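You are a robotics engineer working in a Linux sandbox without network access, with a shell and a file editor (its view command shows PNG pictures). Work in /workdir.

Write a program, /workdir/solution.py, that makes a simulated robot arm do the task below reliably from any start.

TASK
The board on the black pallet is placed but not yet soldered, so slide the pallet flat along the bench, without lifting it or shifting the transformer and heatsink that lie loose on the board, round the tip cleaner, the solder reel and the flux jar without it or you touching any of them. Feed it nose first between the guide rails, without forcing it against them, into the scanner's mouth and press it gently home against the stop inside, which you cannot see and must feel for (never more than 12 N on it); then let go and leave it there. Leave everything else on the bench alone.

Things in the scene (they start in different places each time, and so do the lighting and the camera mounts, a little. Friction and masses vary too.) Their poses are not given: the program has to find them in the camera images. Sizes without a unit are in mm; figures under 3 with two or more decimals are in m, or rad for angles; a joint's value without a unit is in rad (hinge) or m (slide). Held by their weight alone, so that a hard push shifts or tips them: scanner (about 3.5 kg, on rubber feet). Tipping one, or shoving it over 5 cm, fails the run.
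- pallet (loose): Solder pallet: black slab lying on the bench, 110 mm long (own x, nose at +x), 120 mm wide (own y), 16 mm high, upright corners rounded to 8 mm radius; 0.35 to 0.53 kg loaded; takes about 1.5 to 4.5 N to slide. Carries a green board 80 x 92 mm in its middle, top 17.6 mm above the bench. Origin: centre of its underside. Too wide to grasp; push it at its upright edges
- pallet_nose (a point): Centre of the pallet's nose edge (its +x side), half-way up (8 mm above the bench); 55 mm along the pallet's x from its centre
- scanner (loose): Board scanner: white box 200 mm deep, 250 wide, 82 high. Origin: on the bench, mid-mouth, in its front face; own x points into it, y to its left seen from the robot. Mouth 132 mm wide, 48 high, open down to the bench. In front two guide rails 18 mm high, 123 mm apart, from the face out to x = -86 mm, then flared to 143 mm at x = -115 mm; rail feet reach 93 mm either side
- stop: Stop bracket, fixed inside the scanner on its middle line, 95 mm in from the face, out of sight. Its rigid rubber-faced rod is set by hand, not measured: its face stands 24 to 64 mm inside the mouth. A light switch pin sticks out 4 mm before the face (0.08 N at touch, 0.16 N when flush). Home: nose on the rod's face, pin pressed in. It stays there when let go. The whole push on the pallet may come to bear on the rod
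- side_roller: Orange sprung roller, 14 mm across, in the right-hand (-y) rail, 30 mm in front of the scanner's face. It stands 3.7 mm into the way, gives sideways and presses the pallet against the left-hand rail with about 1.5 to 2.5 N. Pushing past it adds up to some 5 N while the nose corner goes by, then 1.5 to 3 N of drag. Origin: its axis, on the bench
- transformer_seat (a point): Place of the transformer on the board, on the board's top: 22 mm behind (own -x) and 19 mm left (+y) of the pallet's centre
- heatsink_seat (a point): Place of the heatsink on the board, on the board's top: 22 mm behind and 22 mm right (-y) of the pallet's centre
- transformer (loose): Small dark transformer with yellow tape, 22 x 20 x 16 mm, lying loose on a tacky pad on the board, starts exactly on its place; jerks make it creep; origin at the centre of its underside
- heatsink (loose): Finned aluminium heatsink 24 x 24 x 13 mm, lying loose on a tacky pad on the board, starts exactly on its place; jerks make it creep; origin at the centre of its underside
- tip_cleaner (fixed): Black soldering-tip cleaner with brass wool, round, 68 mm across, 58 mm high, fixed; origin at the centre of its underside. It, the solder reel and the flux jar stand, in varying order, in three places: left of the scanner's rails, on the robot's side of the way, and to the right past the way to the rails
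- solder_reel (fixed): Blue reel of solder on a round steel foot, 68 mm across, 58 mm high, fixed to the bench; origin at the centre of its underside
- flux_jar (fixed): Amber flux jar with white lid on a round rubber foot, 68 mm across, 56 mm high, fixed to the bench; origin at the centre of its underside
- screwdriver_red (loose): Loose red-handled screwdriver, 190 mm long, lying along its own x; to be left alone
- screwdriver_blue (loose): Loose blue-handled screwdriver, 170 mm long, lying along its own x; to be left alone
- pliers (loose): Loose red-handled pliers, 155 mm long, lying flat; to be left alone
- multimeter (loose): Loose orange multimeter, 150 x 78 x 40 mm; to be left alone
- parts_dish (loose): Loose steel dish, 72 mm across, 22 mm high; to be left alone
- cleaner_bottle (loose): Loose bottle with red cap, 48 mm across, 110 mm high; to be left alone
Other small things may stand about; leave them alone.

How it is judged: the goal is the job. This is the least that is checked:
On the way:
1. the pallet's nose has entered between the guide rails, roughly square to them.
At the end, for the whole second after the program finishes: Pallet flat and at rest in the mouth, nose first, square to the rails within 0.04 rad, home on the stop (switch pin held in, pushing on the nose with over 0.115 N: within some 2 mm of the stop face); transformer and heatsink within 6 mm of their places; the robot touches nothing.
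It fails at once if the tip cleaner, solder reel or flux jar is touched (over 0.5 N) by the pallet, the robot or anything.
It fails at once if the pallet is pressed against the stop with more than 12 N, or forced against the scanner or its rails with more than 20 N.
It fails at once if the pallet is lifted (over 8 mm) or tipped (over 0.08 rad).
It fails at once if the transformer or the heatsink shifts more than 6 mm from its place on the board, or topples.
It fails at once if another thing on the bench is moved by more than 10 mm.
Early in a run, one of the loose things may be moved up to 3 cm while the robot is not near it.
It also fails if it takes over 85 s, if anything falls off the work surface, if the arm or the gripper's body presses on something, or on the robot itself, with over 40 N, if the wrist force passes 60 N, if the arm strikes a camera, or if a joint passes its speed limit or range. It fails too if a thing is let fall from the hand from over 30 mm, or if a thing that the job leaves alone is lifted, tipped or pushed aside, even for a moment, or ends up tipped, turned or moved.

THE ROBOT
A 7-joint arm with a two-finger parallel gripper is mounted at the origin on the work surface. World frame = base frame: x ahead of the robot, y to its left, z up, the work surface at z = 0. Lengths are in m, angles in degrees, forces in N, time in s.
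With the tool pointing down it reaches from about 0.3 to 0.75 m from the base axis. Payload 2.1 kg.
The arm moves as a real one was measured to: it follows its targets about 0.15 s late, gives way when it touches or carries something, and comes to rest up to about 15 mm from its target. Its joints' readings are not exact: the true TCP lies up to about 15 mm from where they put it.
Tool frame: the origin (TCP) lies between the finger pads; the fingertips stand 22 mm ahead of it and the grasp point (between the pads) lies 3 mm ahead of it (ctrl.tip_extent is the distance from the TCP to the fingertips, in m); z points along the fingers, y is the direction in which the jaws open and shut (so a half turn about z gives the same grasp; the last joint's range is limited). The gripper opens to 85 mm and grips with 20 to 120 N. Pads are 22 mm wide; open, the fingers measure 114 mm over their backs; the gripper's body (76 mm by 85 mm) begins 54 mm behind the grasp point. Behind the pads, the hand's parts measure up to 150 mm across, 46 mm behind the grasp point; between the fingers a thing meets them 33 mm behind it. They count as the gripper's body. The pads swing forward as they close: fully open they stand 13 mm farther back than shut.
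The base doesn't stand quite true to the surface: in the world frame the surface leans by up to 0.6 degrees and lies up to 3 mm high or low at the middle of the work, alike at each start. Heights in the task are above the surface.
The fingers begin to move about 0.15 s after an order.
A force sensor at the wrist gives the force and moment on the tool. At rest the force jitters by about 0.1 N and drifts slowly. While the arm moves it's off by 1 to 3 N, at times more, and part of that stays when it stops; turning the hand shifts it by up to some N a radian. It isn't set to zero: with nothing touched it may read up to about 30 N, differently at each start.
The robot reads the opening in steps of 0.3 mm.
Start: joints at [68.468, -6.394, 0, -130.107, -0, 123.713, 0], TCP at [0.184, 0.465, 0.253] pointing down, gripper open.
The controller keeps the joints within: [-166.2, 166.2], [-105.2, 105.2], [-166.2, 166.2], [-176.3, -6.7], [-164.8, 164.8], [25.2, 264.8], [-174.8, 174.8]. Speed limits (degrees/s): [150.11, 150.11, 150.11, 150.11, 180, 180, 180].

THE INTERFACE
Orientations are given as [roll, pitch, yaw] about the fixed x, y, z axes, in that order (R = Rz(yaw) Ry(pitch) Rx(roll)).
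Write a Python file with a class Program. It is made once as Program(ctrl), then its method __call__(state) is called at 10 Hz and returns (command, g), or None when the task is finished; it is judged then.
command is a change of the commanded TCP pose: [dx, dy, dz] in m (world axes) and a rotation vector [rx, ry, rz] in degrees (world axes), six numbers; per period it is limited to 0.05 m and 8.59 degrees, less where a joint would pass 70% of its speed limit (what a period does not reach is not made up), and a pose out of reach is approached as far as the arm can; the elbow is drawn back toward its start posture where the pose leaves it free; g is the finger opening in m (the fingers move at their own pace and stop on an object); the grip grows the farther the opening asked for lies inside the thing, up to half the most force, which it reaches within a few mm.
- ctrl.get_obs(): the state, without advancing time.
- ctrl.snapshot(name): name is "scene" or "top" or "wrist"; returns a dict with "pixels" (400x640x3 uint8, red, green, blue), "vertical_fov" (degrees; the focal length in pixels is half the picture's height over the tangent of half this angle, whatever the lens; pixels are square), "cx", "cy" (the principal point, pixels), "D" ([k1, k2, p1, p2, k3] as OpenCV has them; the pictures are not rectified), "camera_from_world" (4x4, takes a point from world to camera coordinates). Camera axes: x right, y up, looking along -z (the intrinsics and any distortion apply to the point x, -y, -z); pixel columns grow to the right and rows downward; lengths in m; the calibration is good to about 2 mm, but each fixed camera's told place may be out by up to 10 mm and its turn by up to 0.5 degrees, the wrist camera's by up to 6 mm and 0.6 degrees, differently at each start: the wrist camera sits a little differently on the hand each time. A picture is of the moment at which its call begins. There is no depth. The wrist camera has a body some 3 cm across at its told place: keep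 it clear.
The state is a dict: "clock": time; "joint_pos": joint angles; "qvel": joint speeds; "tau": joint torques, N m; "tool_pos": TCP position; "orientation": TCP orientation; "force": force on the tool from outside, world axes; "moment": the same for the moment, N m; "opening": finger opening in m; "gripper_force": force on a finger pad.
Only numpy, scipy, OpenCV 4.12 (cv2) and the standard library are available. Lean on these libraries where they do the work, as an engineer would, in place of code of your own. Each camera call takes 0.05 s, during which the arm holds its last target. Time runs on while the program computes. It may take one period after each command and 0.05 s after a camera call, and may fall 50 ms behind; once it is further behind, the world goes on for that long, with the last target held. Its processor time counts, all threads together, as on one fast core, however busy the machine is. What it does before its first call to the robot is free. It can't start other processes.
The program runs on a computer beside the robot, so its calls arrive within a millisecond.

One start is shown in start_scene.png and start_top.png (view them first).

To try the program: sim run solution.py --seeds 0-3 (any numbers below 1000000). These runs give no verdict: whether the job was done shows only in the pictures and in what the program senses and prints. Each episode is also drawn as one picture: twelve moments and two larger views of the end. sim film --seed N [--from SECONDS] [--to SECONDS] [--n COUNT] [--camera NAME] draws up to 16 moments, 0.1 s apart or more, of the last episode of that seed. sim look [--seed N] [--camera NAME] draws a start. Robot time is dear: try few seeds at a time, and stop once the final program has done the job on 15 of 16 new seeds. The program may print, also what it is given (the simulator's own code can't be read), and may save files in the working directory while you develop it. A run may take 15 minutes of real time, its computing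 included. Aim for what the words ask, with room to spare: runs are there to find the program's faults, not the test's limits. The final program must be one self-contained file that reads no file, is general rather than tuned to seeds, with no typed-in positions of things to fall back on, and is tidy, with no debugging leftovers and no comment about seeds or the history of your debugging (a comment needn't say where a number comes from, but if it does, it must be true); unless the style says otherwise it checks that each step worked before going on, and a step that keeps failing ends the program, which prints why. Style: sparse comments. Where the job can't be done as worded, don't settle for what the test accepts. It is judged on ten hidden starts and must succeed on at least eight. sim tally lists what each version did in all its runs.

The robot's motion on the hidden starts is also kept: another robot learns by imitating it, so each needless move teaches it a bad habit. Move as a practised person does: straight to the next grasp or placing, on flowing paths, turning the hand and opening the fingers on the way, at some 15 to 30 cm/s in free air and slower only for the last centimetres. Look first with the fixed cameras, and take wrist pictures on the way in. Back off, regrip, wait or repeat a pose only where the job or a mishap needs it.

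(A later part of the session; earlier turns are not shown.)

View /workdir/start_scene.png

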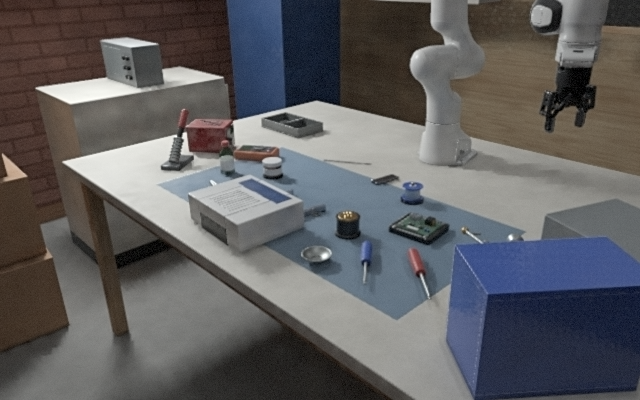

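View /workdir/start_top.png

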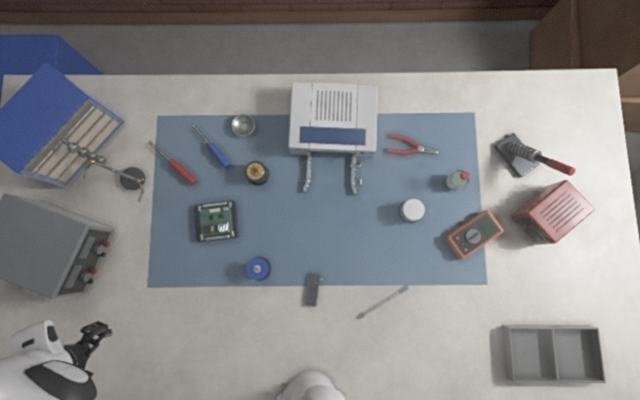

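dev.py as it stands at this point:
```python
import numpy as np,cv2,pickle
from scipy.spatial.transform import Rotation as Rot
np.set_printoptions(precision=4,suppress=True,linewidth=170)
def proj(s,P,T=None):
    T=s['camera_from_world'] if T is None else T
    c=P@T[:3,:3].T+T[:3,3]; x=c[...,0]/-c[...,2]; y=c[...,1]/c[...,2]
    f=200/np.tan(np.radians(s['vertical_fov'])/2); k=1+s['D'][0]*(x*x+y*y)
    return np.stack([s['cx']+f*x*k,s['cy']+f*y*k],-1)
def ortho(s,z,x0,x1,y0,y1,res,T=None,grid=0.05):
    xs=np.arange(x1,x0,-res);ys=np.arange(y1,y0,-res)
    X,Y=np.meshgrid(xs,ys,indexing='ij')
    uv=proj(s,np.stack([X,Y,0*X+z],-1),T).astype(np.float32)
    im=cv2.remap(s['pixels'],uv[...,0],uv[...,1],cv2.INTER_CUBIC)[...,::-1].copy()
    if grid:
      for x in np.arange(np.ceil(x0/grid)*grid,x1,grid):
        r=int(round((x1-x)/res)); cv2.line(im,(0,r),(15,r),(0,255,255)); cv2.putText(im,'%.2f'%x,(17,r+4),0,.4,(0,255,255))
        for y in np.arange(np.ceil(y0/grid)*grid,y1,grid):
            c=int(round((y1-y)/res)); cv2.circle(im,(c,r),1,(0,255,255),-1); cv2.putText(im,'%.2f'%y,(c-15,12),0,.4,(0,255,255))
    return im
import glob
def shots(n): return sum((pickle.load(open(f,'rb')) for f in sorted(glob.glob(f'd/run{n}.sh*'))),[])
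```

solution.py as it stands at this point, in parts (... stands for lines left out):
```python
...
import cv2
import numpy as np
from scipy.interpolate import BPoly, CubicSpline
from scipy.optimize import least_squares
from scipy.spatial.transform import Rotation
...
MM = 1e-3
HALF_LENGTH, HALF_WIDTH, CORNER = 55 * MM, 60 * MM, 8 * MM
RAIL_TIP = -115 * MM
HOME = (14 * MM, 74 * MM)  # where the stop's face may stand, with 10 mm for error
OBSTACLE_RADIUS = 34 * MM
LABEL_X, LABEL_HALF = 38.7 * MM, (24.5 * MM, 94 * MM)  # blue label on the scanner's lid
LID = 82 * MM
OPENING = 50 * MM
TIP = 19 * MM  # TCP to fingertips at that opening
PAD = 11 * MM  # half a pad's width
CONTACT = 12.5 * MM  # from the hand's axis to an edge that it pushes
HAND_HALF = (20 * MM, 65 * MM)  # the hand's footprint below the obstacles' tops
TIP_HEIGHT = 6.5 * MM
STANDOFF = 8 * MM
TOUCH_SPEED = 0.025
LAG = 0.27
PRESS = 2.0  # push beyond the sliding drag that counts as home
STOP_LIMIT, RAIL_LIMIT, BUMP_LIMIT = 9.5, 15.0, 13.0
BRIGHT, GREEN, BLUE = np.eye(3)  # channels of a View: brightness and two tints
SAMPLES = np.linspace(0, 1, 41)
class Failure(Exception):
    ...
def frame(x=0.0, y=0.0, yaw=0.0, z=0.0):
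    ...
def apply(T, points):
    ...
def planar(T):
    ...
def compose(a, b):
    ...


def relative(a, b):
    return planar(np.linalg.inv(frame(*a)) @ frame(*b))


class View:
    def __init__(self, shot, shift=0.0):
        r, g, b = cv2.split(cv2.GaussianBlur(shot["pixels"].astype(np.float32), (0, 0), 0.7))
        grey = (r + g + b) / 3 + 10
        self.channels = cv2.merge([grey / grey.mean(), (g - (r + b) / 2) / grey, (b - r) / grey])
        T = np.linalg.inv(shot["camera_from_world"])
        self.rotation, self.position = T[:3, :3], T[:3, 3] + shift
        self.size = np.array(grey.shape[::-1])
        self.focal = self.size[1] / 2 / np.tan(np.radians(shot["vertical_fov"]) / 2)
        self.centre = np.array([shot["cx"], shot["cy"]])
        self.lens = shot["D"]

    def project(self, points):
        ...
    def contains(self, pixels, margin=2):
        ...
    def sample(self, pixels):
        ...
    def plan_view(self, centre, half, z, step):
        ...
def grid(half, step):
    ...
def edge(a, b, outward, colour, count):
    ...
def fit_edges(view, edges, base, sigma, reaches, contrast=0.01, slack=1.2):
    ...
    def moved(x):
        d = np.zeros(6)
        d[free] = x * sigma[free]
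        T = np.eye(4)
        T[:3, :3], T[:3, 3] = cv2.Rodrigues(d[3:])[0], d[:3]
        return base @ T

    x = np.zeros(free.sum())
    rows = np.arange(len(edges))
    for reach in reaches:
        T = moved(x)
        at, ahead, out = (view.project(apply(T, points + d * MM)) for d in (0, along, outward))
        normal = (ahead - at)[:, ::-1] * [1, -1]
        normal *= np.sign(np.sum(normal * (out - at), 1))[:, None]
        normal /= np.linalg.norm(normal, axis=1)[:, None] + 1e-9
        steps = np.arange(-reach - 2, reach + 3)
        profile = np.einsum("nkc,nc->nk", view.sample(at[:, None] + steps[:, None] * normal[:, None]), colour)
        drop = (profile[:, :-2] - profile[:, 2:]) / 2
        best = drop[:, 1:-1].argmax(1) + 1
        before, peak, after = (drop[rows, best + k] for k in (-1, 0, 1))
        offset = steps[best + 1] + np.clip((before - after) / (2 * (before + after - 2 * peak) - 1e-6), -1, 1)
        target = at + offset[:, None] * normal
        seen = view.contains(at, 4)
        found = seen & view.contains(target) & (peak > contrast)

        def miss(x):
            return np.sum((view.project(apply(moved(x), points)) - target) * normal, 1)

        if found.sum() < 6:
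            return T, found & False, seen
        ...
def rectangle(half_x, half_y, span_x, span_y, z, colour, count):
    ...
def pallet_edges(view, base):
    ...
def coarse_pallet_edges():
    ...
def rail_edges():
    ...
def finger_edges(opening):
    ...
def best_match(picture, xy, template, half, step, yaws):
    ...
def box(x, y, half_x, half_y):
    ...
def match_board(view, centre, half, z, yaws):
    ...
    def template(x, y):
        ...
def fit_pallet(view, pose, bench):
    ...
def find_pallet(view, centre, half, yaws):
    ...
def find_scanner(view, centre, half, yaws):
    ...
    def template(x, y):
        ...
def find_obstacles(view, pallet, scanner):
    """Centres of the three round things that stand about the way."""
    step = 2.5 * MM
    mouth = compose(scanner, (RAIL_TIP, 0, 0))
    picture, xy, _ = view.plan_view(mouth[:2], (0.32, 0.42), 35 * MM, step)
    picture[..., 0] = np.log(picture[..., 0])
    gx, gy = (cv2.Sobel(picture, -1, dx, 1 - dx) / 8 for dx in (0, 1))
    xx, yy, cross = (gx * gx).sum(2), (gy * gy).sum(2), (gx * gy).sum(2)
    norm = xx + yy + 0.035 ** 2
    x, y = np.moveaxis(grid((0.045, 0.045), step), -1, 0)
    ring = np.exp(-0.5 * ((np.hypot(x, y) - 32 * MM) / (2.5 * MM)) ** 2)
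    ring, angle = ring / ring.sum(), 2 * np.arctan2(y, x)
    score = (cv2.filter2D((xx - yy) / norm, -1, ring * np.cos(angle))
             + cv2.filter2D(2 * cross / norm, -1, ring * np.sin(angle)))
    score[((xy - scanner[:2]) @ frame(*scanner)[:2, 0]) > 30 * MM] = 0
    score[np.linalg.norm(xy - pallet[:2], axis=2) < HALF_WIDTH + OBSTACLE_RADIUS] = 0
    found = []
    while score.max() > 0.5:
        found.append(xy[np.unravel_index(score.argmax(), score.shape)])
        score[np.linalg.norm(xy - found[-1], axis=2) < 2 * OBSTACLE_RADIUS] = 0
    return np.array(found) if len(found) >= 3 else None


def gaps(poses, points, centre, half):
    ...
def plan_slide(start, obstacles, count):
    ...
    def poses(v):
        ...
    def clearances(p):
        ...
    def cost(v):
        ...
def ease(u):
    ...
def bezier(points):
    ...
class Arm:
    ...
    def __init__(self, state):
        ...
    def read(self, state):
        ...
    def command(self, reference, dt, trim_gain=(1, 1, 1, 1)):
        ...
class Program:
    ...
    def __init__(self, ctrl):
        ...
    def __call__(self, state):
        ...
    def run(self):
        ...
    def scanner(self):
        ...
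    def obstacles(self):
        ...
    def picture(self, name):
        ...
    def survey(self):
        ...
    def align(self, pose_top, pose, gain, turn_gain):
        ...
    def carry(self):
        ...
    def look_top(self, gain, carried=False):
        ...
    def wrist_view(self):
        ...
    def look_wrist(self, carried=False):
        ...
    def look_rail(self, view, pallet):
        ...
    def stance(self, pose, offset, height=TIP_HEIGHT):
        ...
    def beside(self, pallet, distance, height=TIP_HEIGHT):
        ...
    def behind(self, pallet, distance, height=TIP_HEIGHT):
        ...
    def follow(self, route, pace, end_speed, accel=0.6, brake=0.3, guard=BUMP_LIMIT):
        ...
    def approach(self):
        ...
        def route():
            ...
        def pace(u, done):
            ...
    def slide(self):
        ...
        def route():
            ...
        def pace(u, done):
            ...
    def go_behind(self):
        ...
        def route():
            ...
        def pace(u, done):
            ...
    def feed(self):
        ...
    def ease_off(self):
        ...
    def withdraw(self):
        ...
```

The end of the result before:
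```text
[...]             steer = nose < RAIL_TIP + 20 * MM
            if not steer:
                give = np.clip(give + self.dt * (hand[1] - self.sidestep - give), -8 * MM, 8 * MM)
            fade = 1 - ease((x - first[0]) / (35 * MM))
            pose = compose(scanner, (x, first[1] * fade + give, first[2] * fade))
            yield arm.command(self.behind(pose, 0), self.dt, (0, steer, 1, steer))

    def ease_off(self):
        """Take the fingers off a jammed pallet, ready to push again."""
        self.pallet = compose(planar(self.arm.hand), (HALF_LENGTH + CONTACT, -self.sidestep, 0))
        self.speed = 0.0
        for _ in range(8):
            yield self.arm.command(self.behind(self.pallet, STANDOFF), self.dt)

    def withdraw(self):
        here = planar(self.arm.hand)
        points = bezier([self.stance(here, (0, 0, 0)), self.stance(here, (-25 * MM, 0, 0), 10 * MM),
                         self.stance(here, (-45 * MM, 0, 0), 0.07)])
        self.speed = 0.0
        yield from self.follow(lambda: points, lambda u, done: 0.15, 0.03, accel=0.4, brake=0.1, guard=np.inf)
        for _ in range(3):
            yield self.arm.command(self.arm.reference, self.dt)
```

```bash
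cd /workdir; python3 - <<'E'
from dev import *
from solution import *
import itertools
o=[]
for n in range(2,18):
    L=pickle.load(open(f'd/run{n}.log','rb'))
    e=next(e for e in L if np.hypot(*(e['scanner_top']-L[0]['scanner_top'])[:2])>.005)
    o.append((round(e['clock'],1),round(relative(compose(e['top_to_arm'],e['scanner_top']),e['pallet'])[1]*1e3)))
print(o)
for reaches in ((18,18,5,3),(22,22,8,3)):
  for n in (14,15,16,17):
    L=pickle.load(open(f'd/run{n}.log','rb'));true=np.median(L[-1]['camera_shifts'],0);ok=bad=tot=0
    W=[s for s in shots(n) if s[0]=='wrist'][1:7:2]
    for d in itertools.product((-8,0,8),(-7,0,7),(-7,0,7)):
      d=np.array(d)*1e-3
      for _,st,x in W:
        a=Arm(st);H=a.hand;v=View(x,H[:3,:3]@(true-d))
        T,m,_=fit_edges(v,finger_edges(a.opening),H,[.006]*3+[0]*3,reaches,.03);sh=(H[:3,3]-T[:3,3])@H[:3,:3]
        tot+=1
        if m.mean()>.9:
            if np.abs(sh-d).max()<.001: ok+=1
            else: bad+=1
    print(reaches,n,ok,bad,tot)
E
```

```text
[(1.5, 382), (2.7, 414), (2.7, 358), (4.1, 253), (3.1, 394), (3.1, 357), (1.5, 348), (1.5, 427), (3.6, 343), (3.2, 349), (2.9, 310), (1.6, 393), (2.7, 419), (4.1, 216), (1.6, 376), (3.7, 357)]
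(18, 18, 5, 3) 14 80 0 81
(18, 18, 5, 3) 15 69 0 81
(18, 18, 5, 3) 16 78 0 81
(18, 18, 5, 3) 17 78 0 81
(22, 22, 8, 3) 14 78 0 81
(22, 22, 8, 3) 15 73 0 81
(22, 22, 8, 3) 16 79 0 81
(22, 22, 8, 3) 17 79 0 81
```

```bash
cd /workdir; cp solution.py vis.py; python3 - <<'E'
s=open('solution.py').read()
def rep(a,b):
    global s
    assert s.count(a)==1,(s.count(a),a)
    s=s.replace(a,b)
rep("(18, 18, 5, 3)","(22, 22, 8, 3)")
rep("def __init__(self, shot, shift=0.0):","def __init__(self, shot):")
rep("T[:3, :3], T[:3, 3] + shift","T[:3, :3], T[:3, 3]")
rep("Centres of the three round things that stand about the way.","Centres of the round things that stand about the way, or None if fewer than three show.")
rep("            return T, found & False, seen","            return T, np.zeros_like(found), seen")
open('solution.py','w').write(s)
E
sed -n 318,432p solution.py; sim run solution.py --seeds 1000-1003 | grep -v printed
```

```text
        d = np.diff(p, axis=0)
        # Two fingers hold the pallet only while it travels nearly square to the pushed edge.
        drift = np.arctan2(d[:, 0], -d[:, 1]) - (p[1:, 2] + p[:-1, 2]) / 2
        short = [np.maximum(want - gap, 0).ravel() / (3 * MM)
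                 for want, gap in zip((35 * MM, 25 * MM, 20 * MM), clearances(p))]
        return np.concatenate([drift / 0.1, d[:, 2] / d[:, 1] / 2.5, [(p[-1, 0] - goal) / (3 * MM)], *short])

    guess = np.r_[np.linspace(start[0], goal, 6)[1:], np.linspace(start[2], 0, 6)[1:-1]]
    path = poses(least_squares(cost, guess, x_scale=[0.01] * 5 + [0.1] * 4, max_nfev=20, ftol=1e-3).x)
    if min(gap[2:].min() for gap in clearances(path)) < 5 * MM:
        raise Failure("no clear way for the pallet to the rails")
    return path


def ease(u):
    u = np.clip(u, 0, 1)
    return u * u * (3 - 2 * u)


def bezier(points):
    return BPoly(np.array(points)[:, None], [0, 1])(SAMPLES)


class Arm:
    """Makes the point between the fingertips follow references (x, y, z, yaw), hand upright."""

    def __init__(self, state):
        self.read(state)
        self.reference = np.r_[self.hand[:3, 3], planar(self.hand)[2]]
        self.position = np.array(state["tool_pos"])
        self.rotation = Rotation.from_euler("xyz", state["orientation"], degrees=True)
        self.times, self.history = [self.clock], [self.reference]
        self.trim = np.zeros(4)
        self.friction = np.zeros(2)

    def read(self, state):
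        self.clock, self.force, self.opening = state["clock"], np.array(state["force"]), state["opening"]
        self.hand = np.eye(4)
        self.hand[:3, :3] = Rotation.from_euler("xyz", state["orientation"], degrees=True).as_matrix() * [1, -1, -1]
        self.hand[:3, 3] = state["tool_pos"] - TIP * self.hand[:3, 2]

    def command(self, reference, dt, trim_gain=(1, 1, 1, 1)):
        step = reference - self.reference
        due = [np.interp(self.clock - LAG, self.times, column) for column in np.transpose(self.history)]
        error = due - np.r_[self.hand[:3, 3], planar(self.hand)[2]]
        speed = np.linalg.norm(step[:3]) / dt
        error[:3] -= step[:3] * (step[:3] @ error[:3]) / (dt * dt * (speed ** 2 + 0.05 ** 2))
        error[:3] /= 1 + (speed / 0.13) ** 2
        error[3] /= 1 + (step[3] / dt / 0.2) ** 2
        limit = np.array([0.012, 0.012, 0.012, 0.04])
        self.trim = np.clip(self.trim + 1.2 * dt * error * trim_gain, -limit, limit)

        # Friction in the first two joints holds the hand back by a few mm, whichever way they turn.
        outward = np.r_[reference[:2], 0] / np.hypot(*reference[:2])
        across = np.cross([0, 0, 1], outward)
        turn = np.array([step[:3] @ across, step[:3] @ outward - 0.6 * step[2]])
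        self.friction += (np.sign(turn) - self.friction) * (1 - np.exp(-np.abs(turn) / (2 * MM)))
        lead = self.friction @ [1.5 * across, 4.5 * outward - [0, 0, 3.1]] * MM + [0, 0, 2.3 * MM]

        target = reference + self.trim
        move = target[:3] + lead + [0, 0, TIP] - self.position
        move *= min(1, 0.048 / (np.linalg.norm(move) + 1e-9))
        twist = (Rotation.from_euler("xyz", [np.pi, 0, target[3]]) * self.rotation.inv()).as_rotvec(degrees=True)
        twist *= min(1, 8.5 / (np.linalg.norm(twist) + 1e-9))
        self.position = self.position + move
        self.rotation = Rotation.from_rotvec(twist, degrees=True) * self.rotation
        self.reference = reference
        self.times.append(self.clock)
        self.history.append(reference)
        return np.r_[move, twist], OPENING


class Program:
    """Poses named *_top are as the top camera has them; the others are in the arm's own reckoning."""

    def __init__(self, ctrl):
        self.ctrl = ctrl
        self.arm = None
        self.dt = 0.1
        self.speed = 0.0
        self.scanner_top = self.obstacles_top = self.pallet = self.in_hand = None
        self.top_to_arm = np.zeros(3)
        self.bench = 0.0
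        self.sidestep = 0.0
        self.camera_shifts = []
        self.pallet_seen = self.rail_seen = -np.inf
        self.job = self.run()

    def __call__(self, state):
        self.arm = self.arm or Arm(state)
        self.arm.read(state)
        self.dt = 0.1
        try:
            return next(self.job, None)
        except Failure as reason:
            print(f"Stopped: {reason}.")
            return None

    def run(self):
        yield from self.survey()
        yield from self.approach()
        yield from self.slide()
        yield from self.go_behind()
        for _ in range(3):
            nose = yield from self.feed()
            if nose > HOME[0]:
                break
            yield from self.ease_off()
        yield from self.withdraw()
        if nose <= HOME[0]:
            raise Failure(f"the pallet keeps jamming with its nose at {nose / MM:.0f} mm from the scanner's face")
        if nose > HOME[1]:
            raise Failure("no stop was felt where it should be")
        print(f"The pallet is home on the stop, {nose / MM:.0f} mm inside the mouth.")

seed 1000: ran (18.42 s, 0.17 s of it while the program computed)
  peaks (forces smoothed over 0.04 s; joint_speed as a share of its limit): {'wrist_N': 7.41, 'joint_speed': 0.35}
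    The pallet is home on the stop, 33 mm inside the mouth.
seed 1001: ran (20.47 s, 0.22 s of it while the program computed)
  peaks (forces smoothed over 0.04 s; joint_speed as a share of its limit): {'wrist_N': 6.75, 'joint_speed': 0.34}
    The pallet is home on the stop, 54 mm inside the mouth.
seed 1002: ran (19.32 s, 0.17 s of it while the program computed)
  peaks (forces smoothed over 0.04 s; joint_speed as a share of its limit): {'wrist_N': 7.79, 'joint_speed': 0.35}
    The pallet is home on the stop, 40 mm inside the mouth.
seed 1003: ran (19.91 s, 0.16 s of it while the program computed)
  peaks (forces smoothed over 0.04 s; joint_speed as a share of its limit): {'wrist_N': 7.74, 'joint_speed': 0.35}
    The pallet is home on the stop, 51 mm inside the mouth.
seed 1000 drawn, picture: /workdir/pics/film_36_1000.png
seed 1001 drawn, picture: /workdir/pics/film_36_1001.png
seed 1002 drawn, picture: /workdir/pics/film_36_1002.png
seed 1003 drawn, picture: /workdir/pics/film_36_1003.png
4 run
```

```bash
cd /workdir; sim run solution.py --seeds 1004-1007 | grep -v -e printed -e drawn;  sim run solution.py --seeds 1008-1011 | grep -v -e printed -e drawn
```

View /workdir/pics/film_36_1001.png

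```text
seed 1004: ran (19.12 s, 0.17 s of it while the program computed)
  peaks (forces smoothed over 0.04 s; joint_speed as a share of its limit): {'wrist_N': 7.39, 'joint_speed': 0.35}
    The pallet is home on the stop, 35 mm inside the mouth.
seed 1005: ran (18.73 s, 0.18 s of it while the program computed)
  peaks (forces smoothed over 0.04 s; joint_speed as a share of its limit): {'wrist_N': 7.8, 'joint_speed': 0.35}
    The pallet is home on the stop, 37 mm inside the mouth.
seed 1006: ran (17.48 s, 0.18 s of it while the program computed)
  peaks (forces smoothed over 0.04 s; joint_speed as a share of its limit): {'wrist_N': 6.75, 'joint_speed': 0.36}
    The pallet is home on the stop, 23 mm inside the mouth.
seed 1007: ran (17.97 s, 0.17 s of it while the program computed)
  peaks (forces smoothed over 0.04 s; joint_speed as a share of its limit): {'wrist_N': 6.53, 'joint_speed': 0.36}
    The pallet is home on the stop, 25 mm inside the mouth.
4 run
seed 1008: ran (20.52 s, 0.07 s of it while the program computed)
  peaks (forces smoothed over 0.04 s; joint_speed as a share of its limit): {'wrist_N': 5.58, 'joint_speed': 0.34}
    The pallet is home on the stop, 52 mm inside the mouth.
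seed 1009: ran (20.39 s, 0.09 s of it while the program computed)
  peaks (forces smoothed over 0.04 s; joint_speed as a share of its limit): {'wrist_N': 8.02, 'joint_speed': 0.35}
    The pallet is home on the stop, 56 mm inside the mouth.
seed 1010: ran (21.02 s, 0.07 s of it while the program computed)
  peaks (forces smoothed over 0.04 s; joint_speed as a share of its limit): {'wrist_N': 8.02, 'joint_speed': 0.34}
    The pallet is home on the stop, 60 mm inside the mouth.
seed 1011: ran (19.1 s, 0.15 s of it while the program computed)
  peaks (forces smoothed over 0.04 s; joint_speed as a share of its limit): {'wrist_N': 5.37, 'joint_speed': 0.4}
    The pallet is home on the stop, 46 mm inside the mouth.
4 run
```

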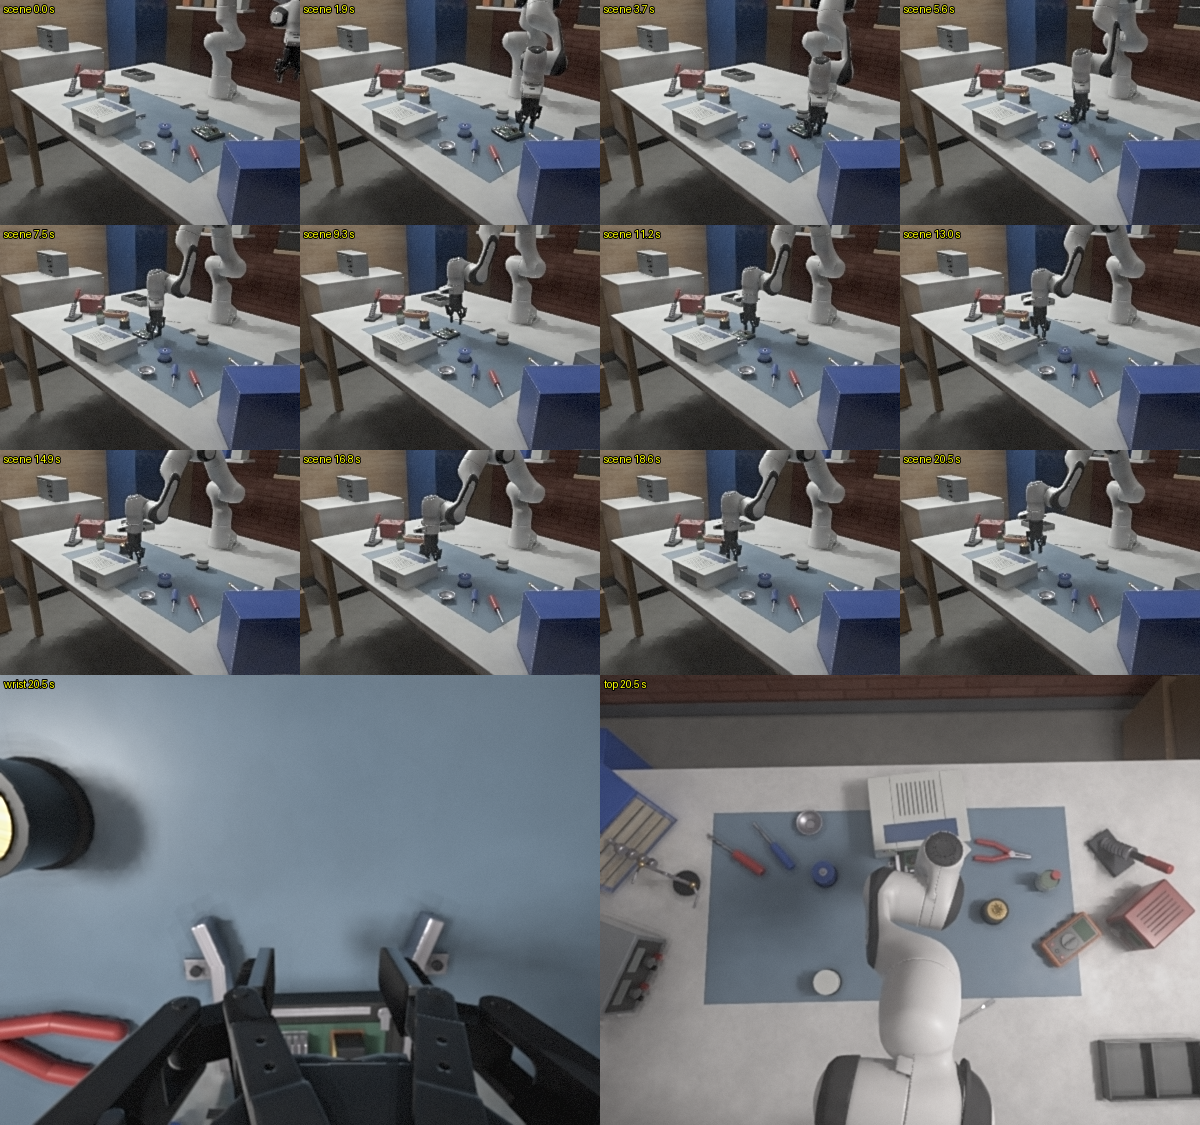

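```bash
cd /workdir; sim run solution.py --seeds 1012-1015 | grep -v -e printed -e drawn; python3 -c "
import cv2,numpy as np,glob
F=[cv2.imread(glob.glob(f'pics/film_*_{s}.png')[0]) for s in range(1000,1016)]
I=[cv2.resize(np.clip(f[885:1085,150:470]*1.4,0,255).astype('u1'),None,fx=1.25,fy=1.25,interpolation=cv2.INTER_CUBIC) for f in F]
cv2.imwrite('m.png',np.vstack([np.hstack(I[i:i+4]) for i in (0,4,8,12)]))
I=[f[760:1060,690:1110] for f in F]
cv2.imwrite('m2.png',np.vstack([np.hstack(I[i:i+4]) for i in (0,4,8,12)]))"; sim tally solution.py | tail -8
```

View /workdir/m.png

View /workdir/m2.png

```text
seed 1012: ran (19.87 s, 0.17 s of it while the program computed)
  peaks (forces smoothed over 0.04 s; joint_speed as a share of its limit): {'wrist_N': 5.99, 'joint_speed': 0.34}
    The pallet is home on the stop, 46 mm inside the mouth.
seed 1013: ran (20.32 s, 0.28 s of it while the program computed)
  peaks (forces smoothed over 0.04 s; joint_speed as a share of its limit): {'wrist_N': 7.76, 'joint_speed': 0.35}
    The pallet is home on the stop, 51 mm inside the mouth.
seed 1014: ran (20.82 s, 0.17 s of it while the program computed)
  peaks (forces smoothed over 0.04 s; joint_speed as a share of its limit): {'wrist_N': 6.56, 'joint_speed': 0.35}
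    The pallet is home on the stop, 60 mm inside the mouth.
seed 1015: ran (17.88 s, 0.18 s of it while the program computed)
  peaks (forces smoothed over 0.04 s; joint_speed as a share of its limit): {'wrist_N': 7.0, 'joint_speed': 0.36}
    The pallet is home on the stop, 31 mm inside the mouth.
4 run
version 3, probe0.py: 12 runs, on seeds 2-13; peak wrist force 0 N, highest fall 0 mm, largest shift of a thing to be left alone 0 mm
version 4, devrun.py: 1 runs, on seeds 1; peak wrist force 7 N, highest fall 0 mm, largest shift of a thing to be left alone 0 mm
version 5, devrun.py: 4 runs, on seeds 2-5; peak wrist force 8 N, highest fall 0 mm, largest shift of a thing to be left alone 0 mm
version 6, devrun.py: 4 runs, on seeds 6-9; peak wrist force 8 N, highest fall 0 mm, largest shift of a thing to be left alone 0 mm
version 7, devrun.py: 4 runs, on seeds 10-13; peak wrist force 7 N, highest fall 0 mm, largest shift of a thing to be left alone 0 mm
version 8, devrun.py: 4 runs, on seeds 14-17; peak wrist force 8 N, highest fall 0 mm, largest shift of a thing to be left alone 0 mm
version 9, jamtest.py: 1 runs, on seeds 7; peak wrist force 5 N, highest fall 0 mm, largest shift of a thing to be left alone 0 mm
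version 10, solution.py as it stands: 16 runs, on seeds 1000-1015; peak wrist force 8 N, highest fall 0 mm, largest shift of a thing to be left alone 0 mm
```

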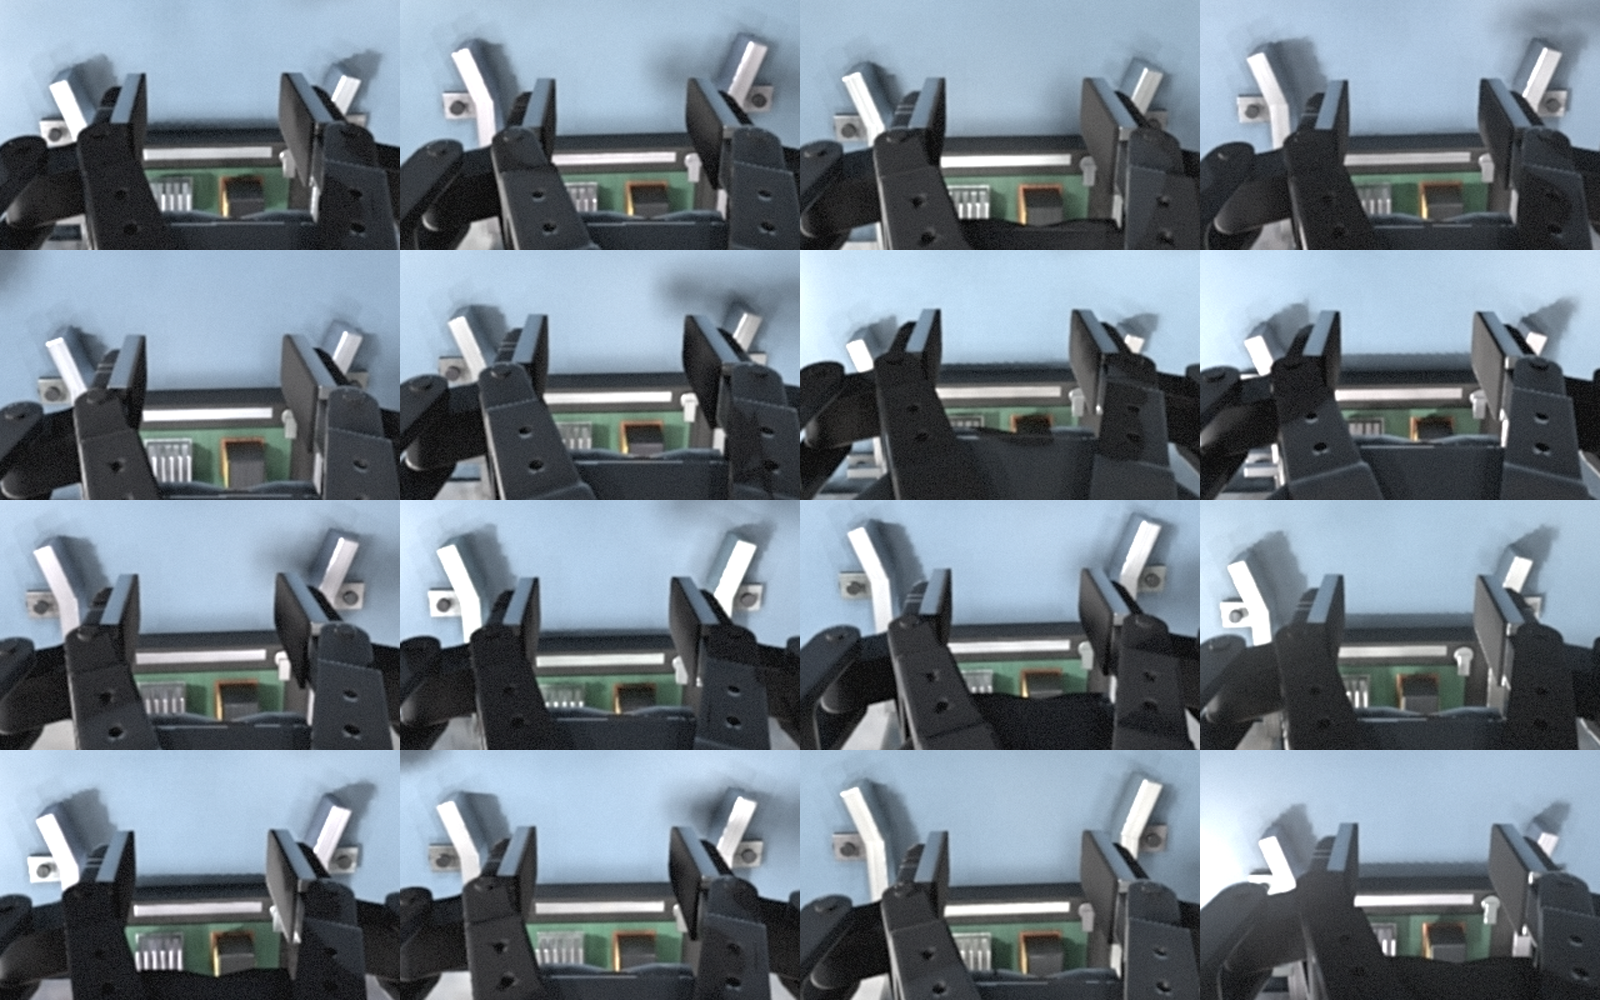

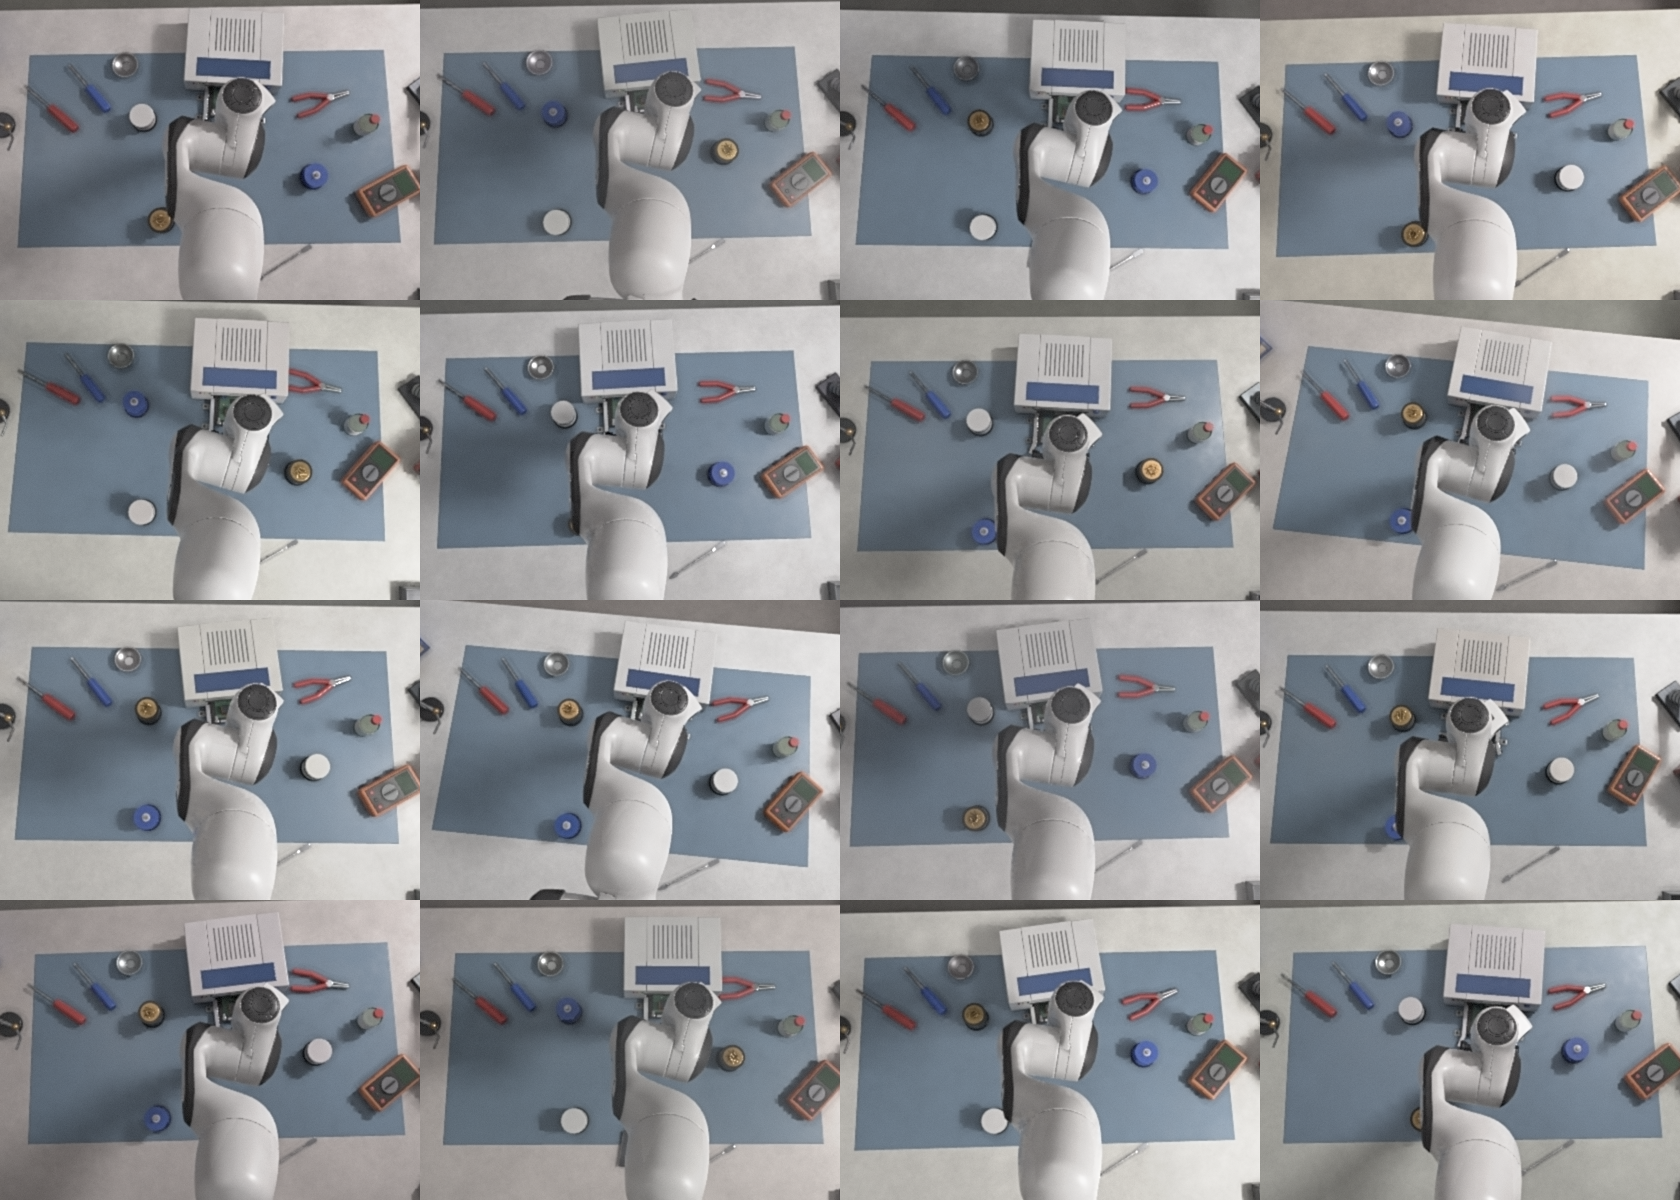

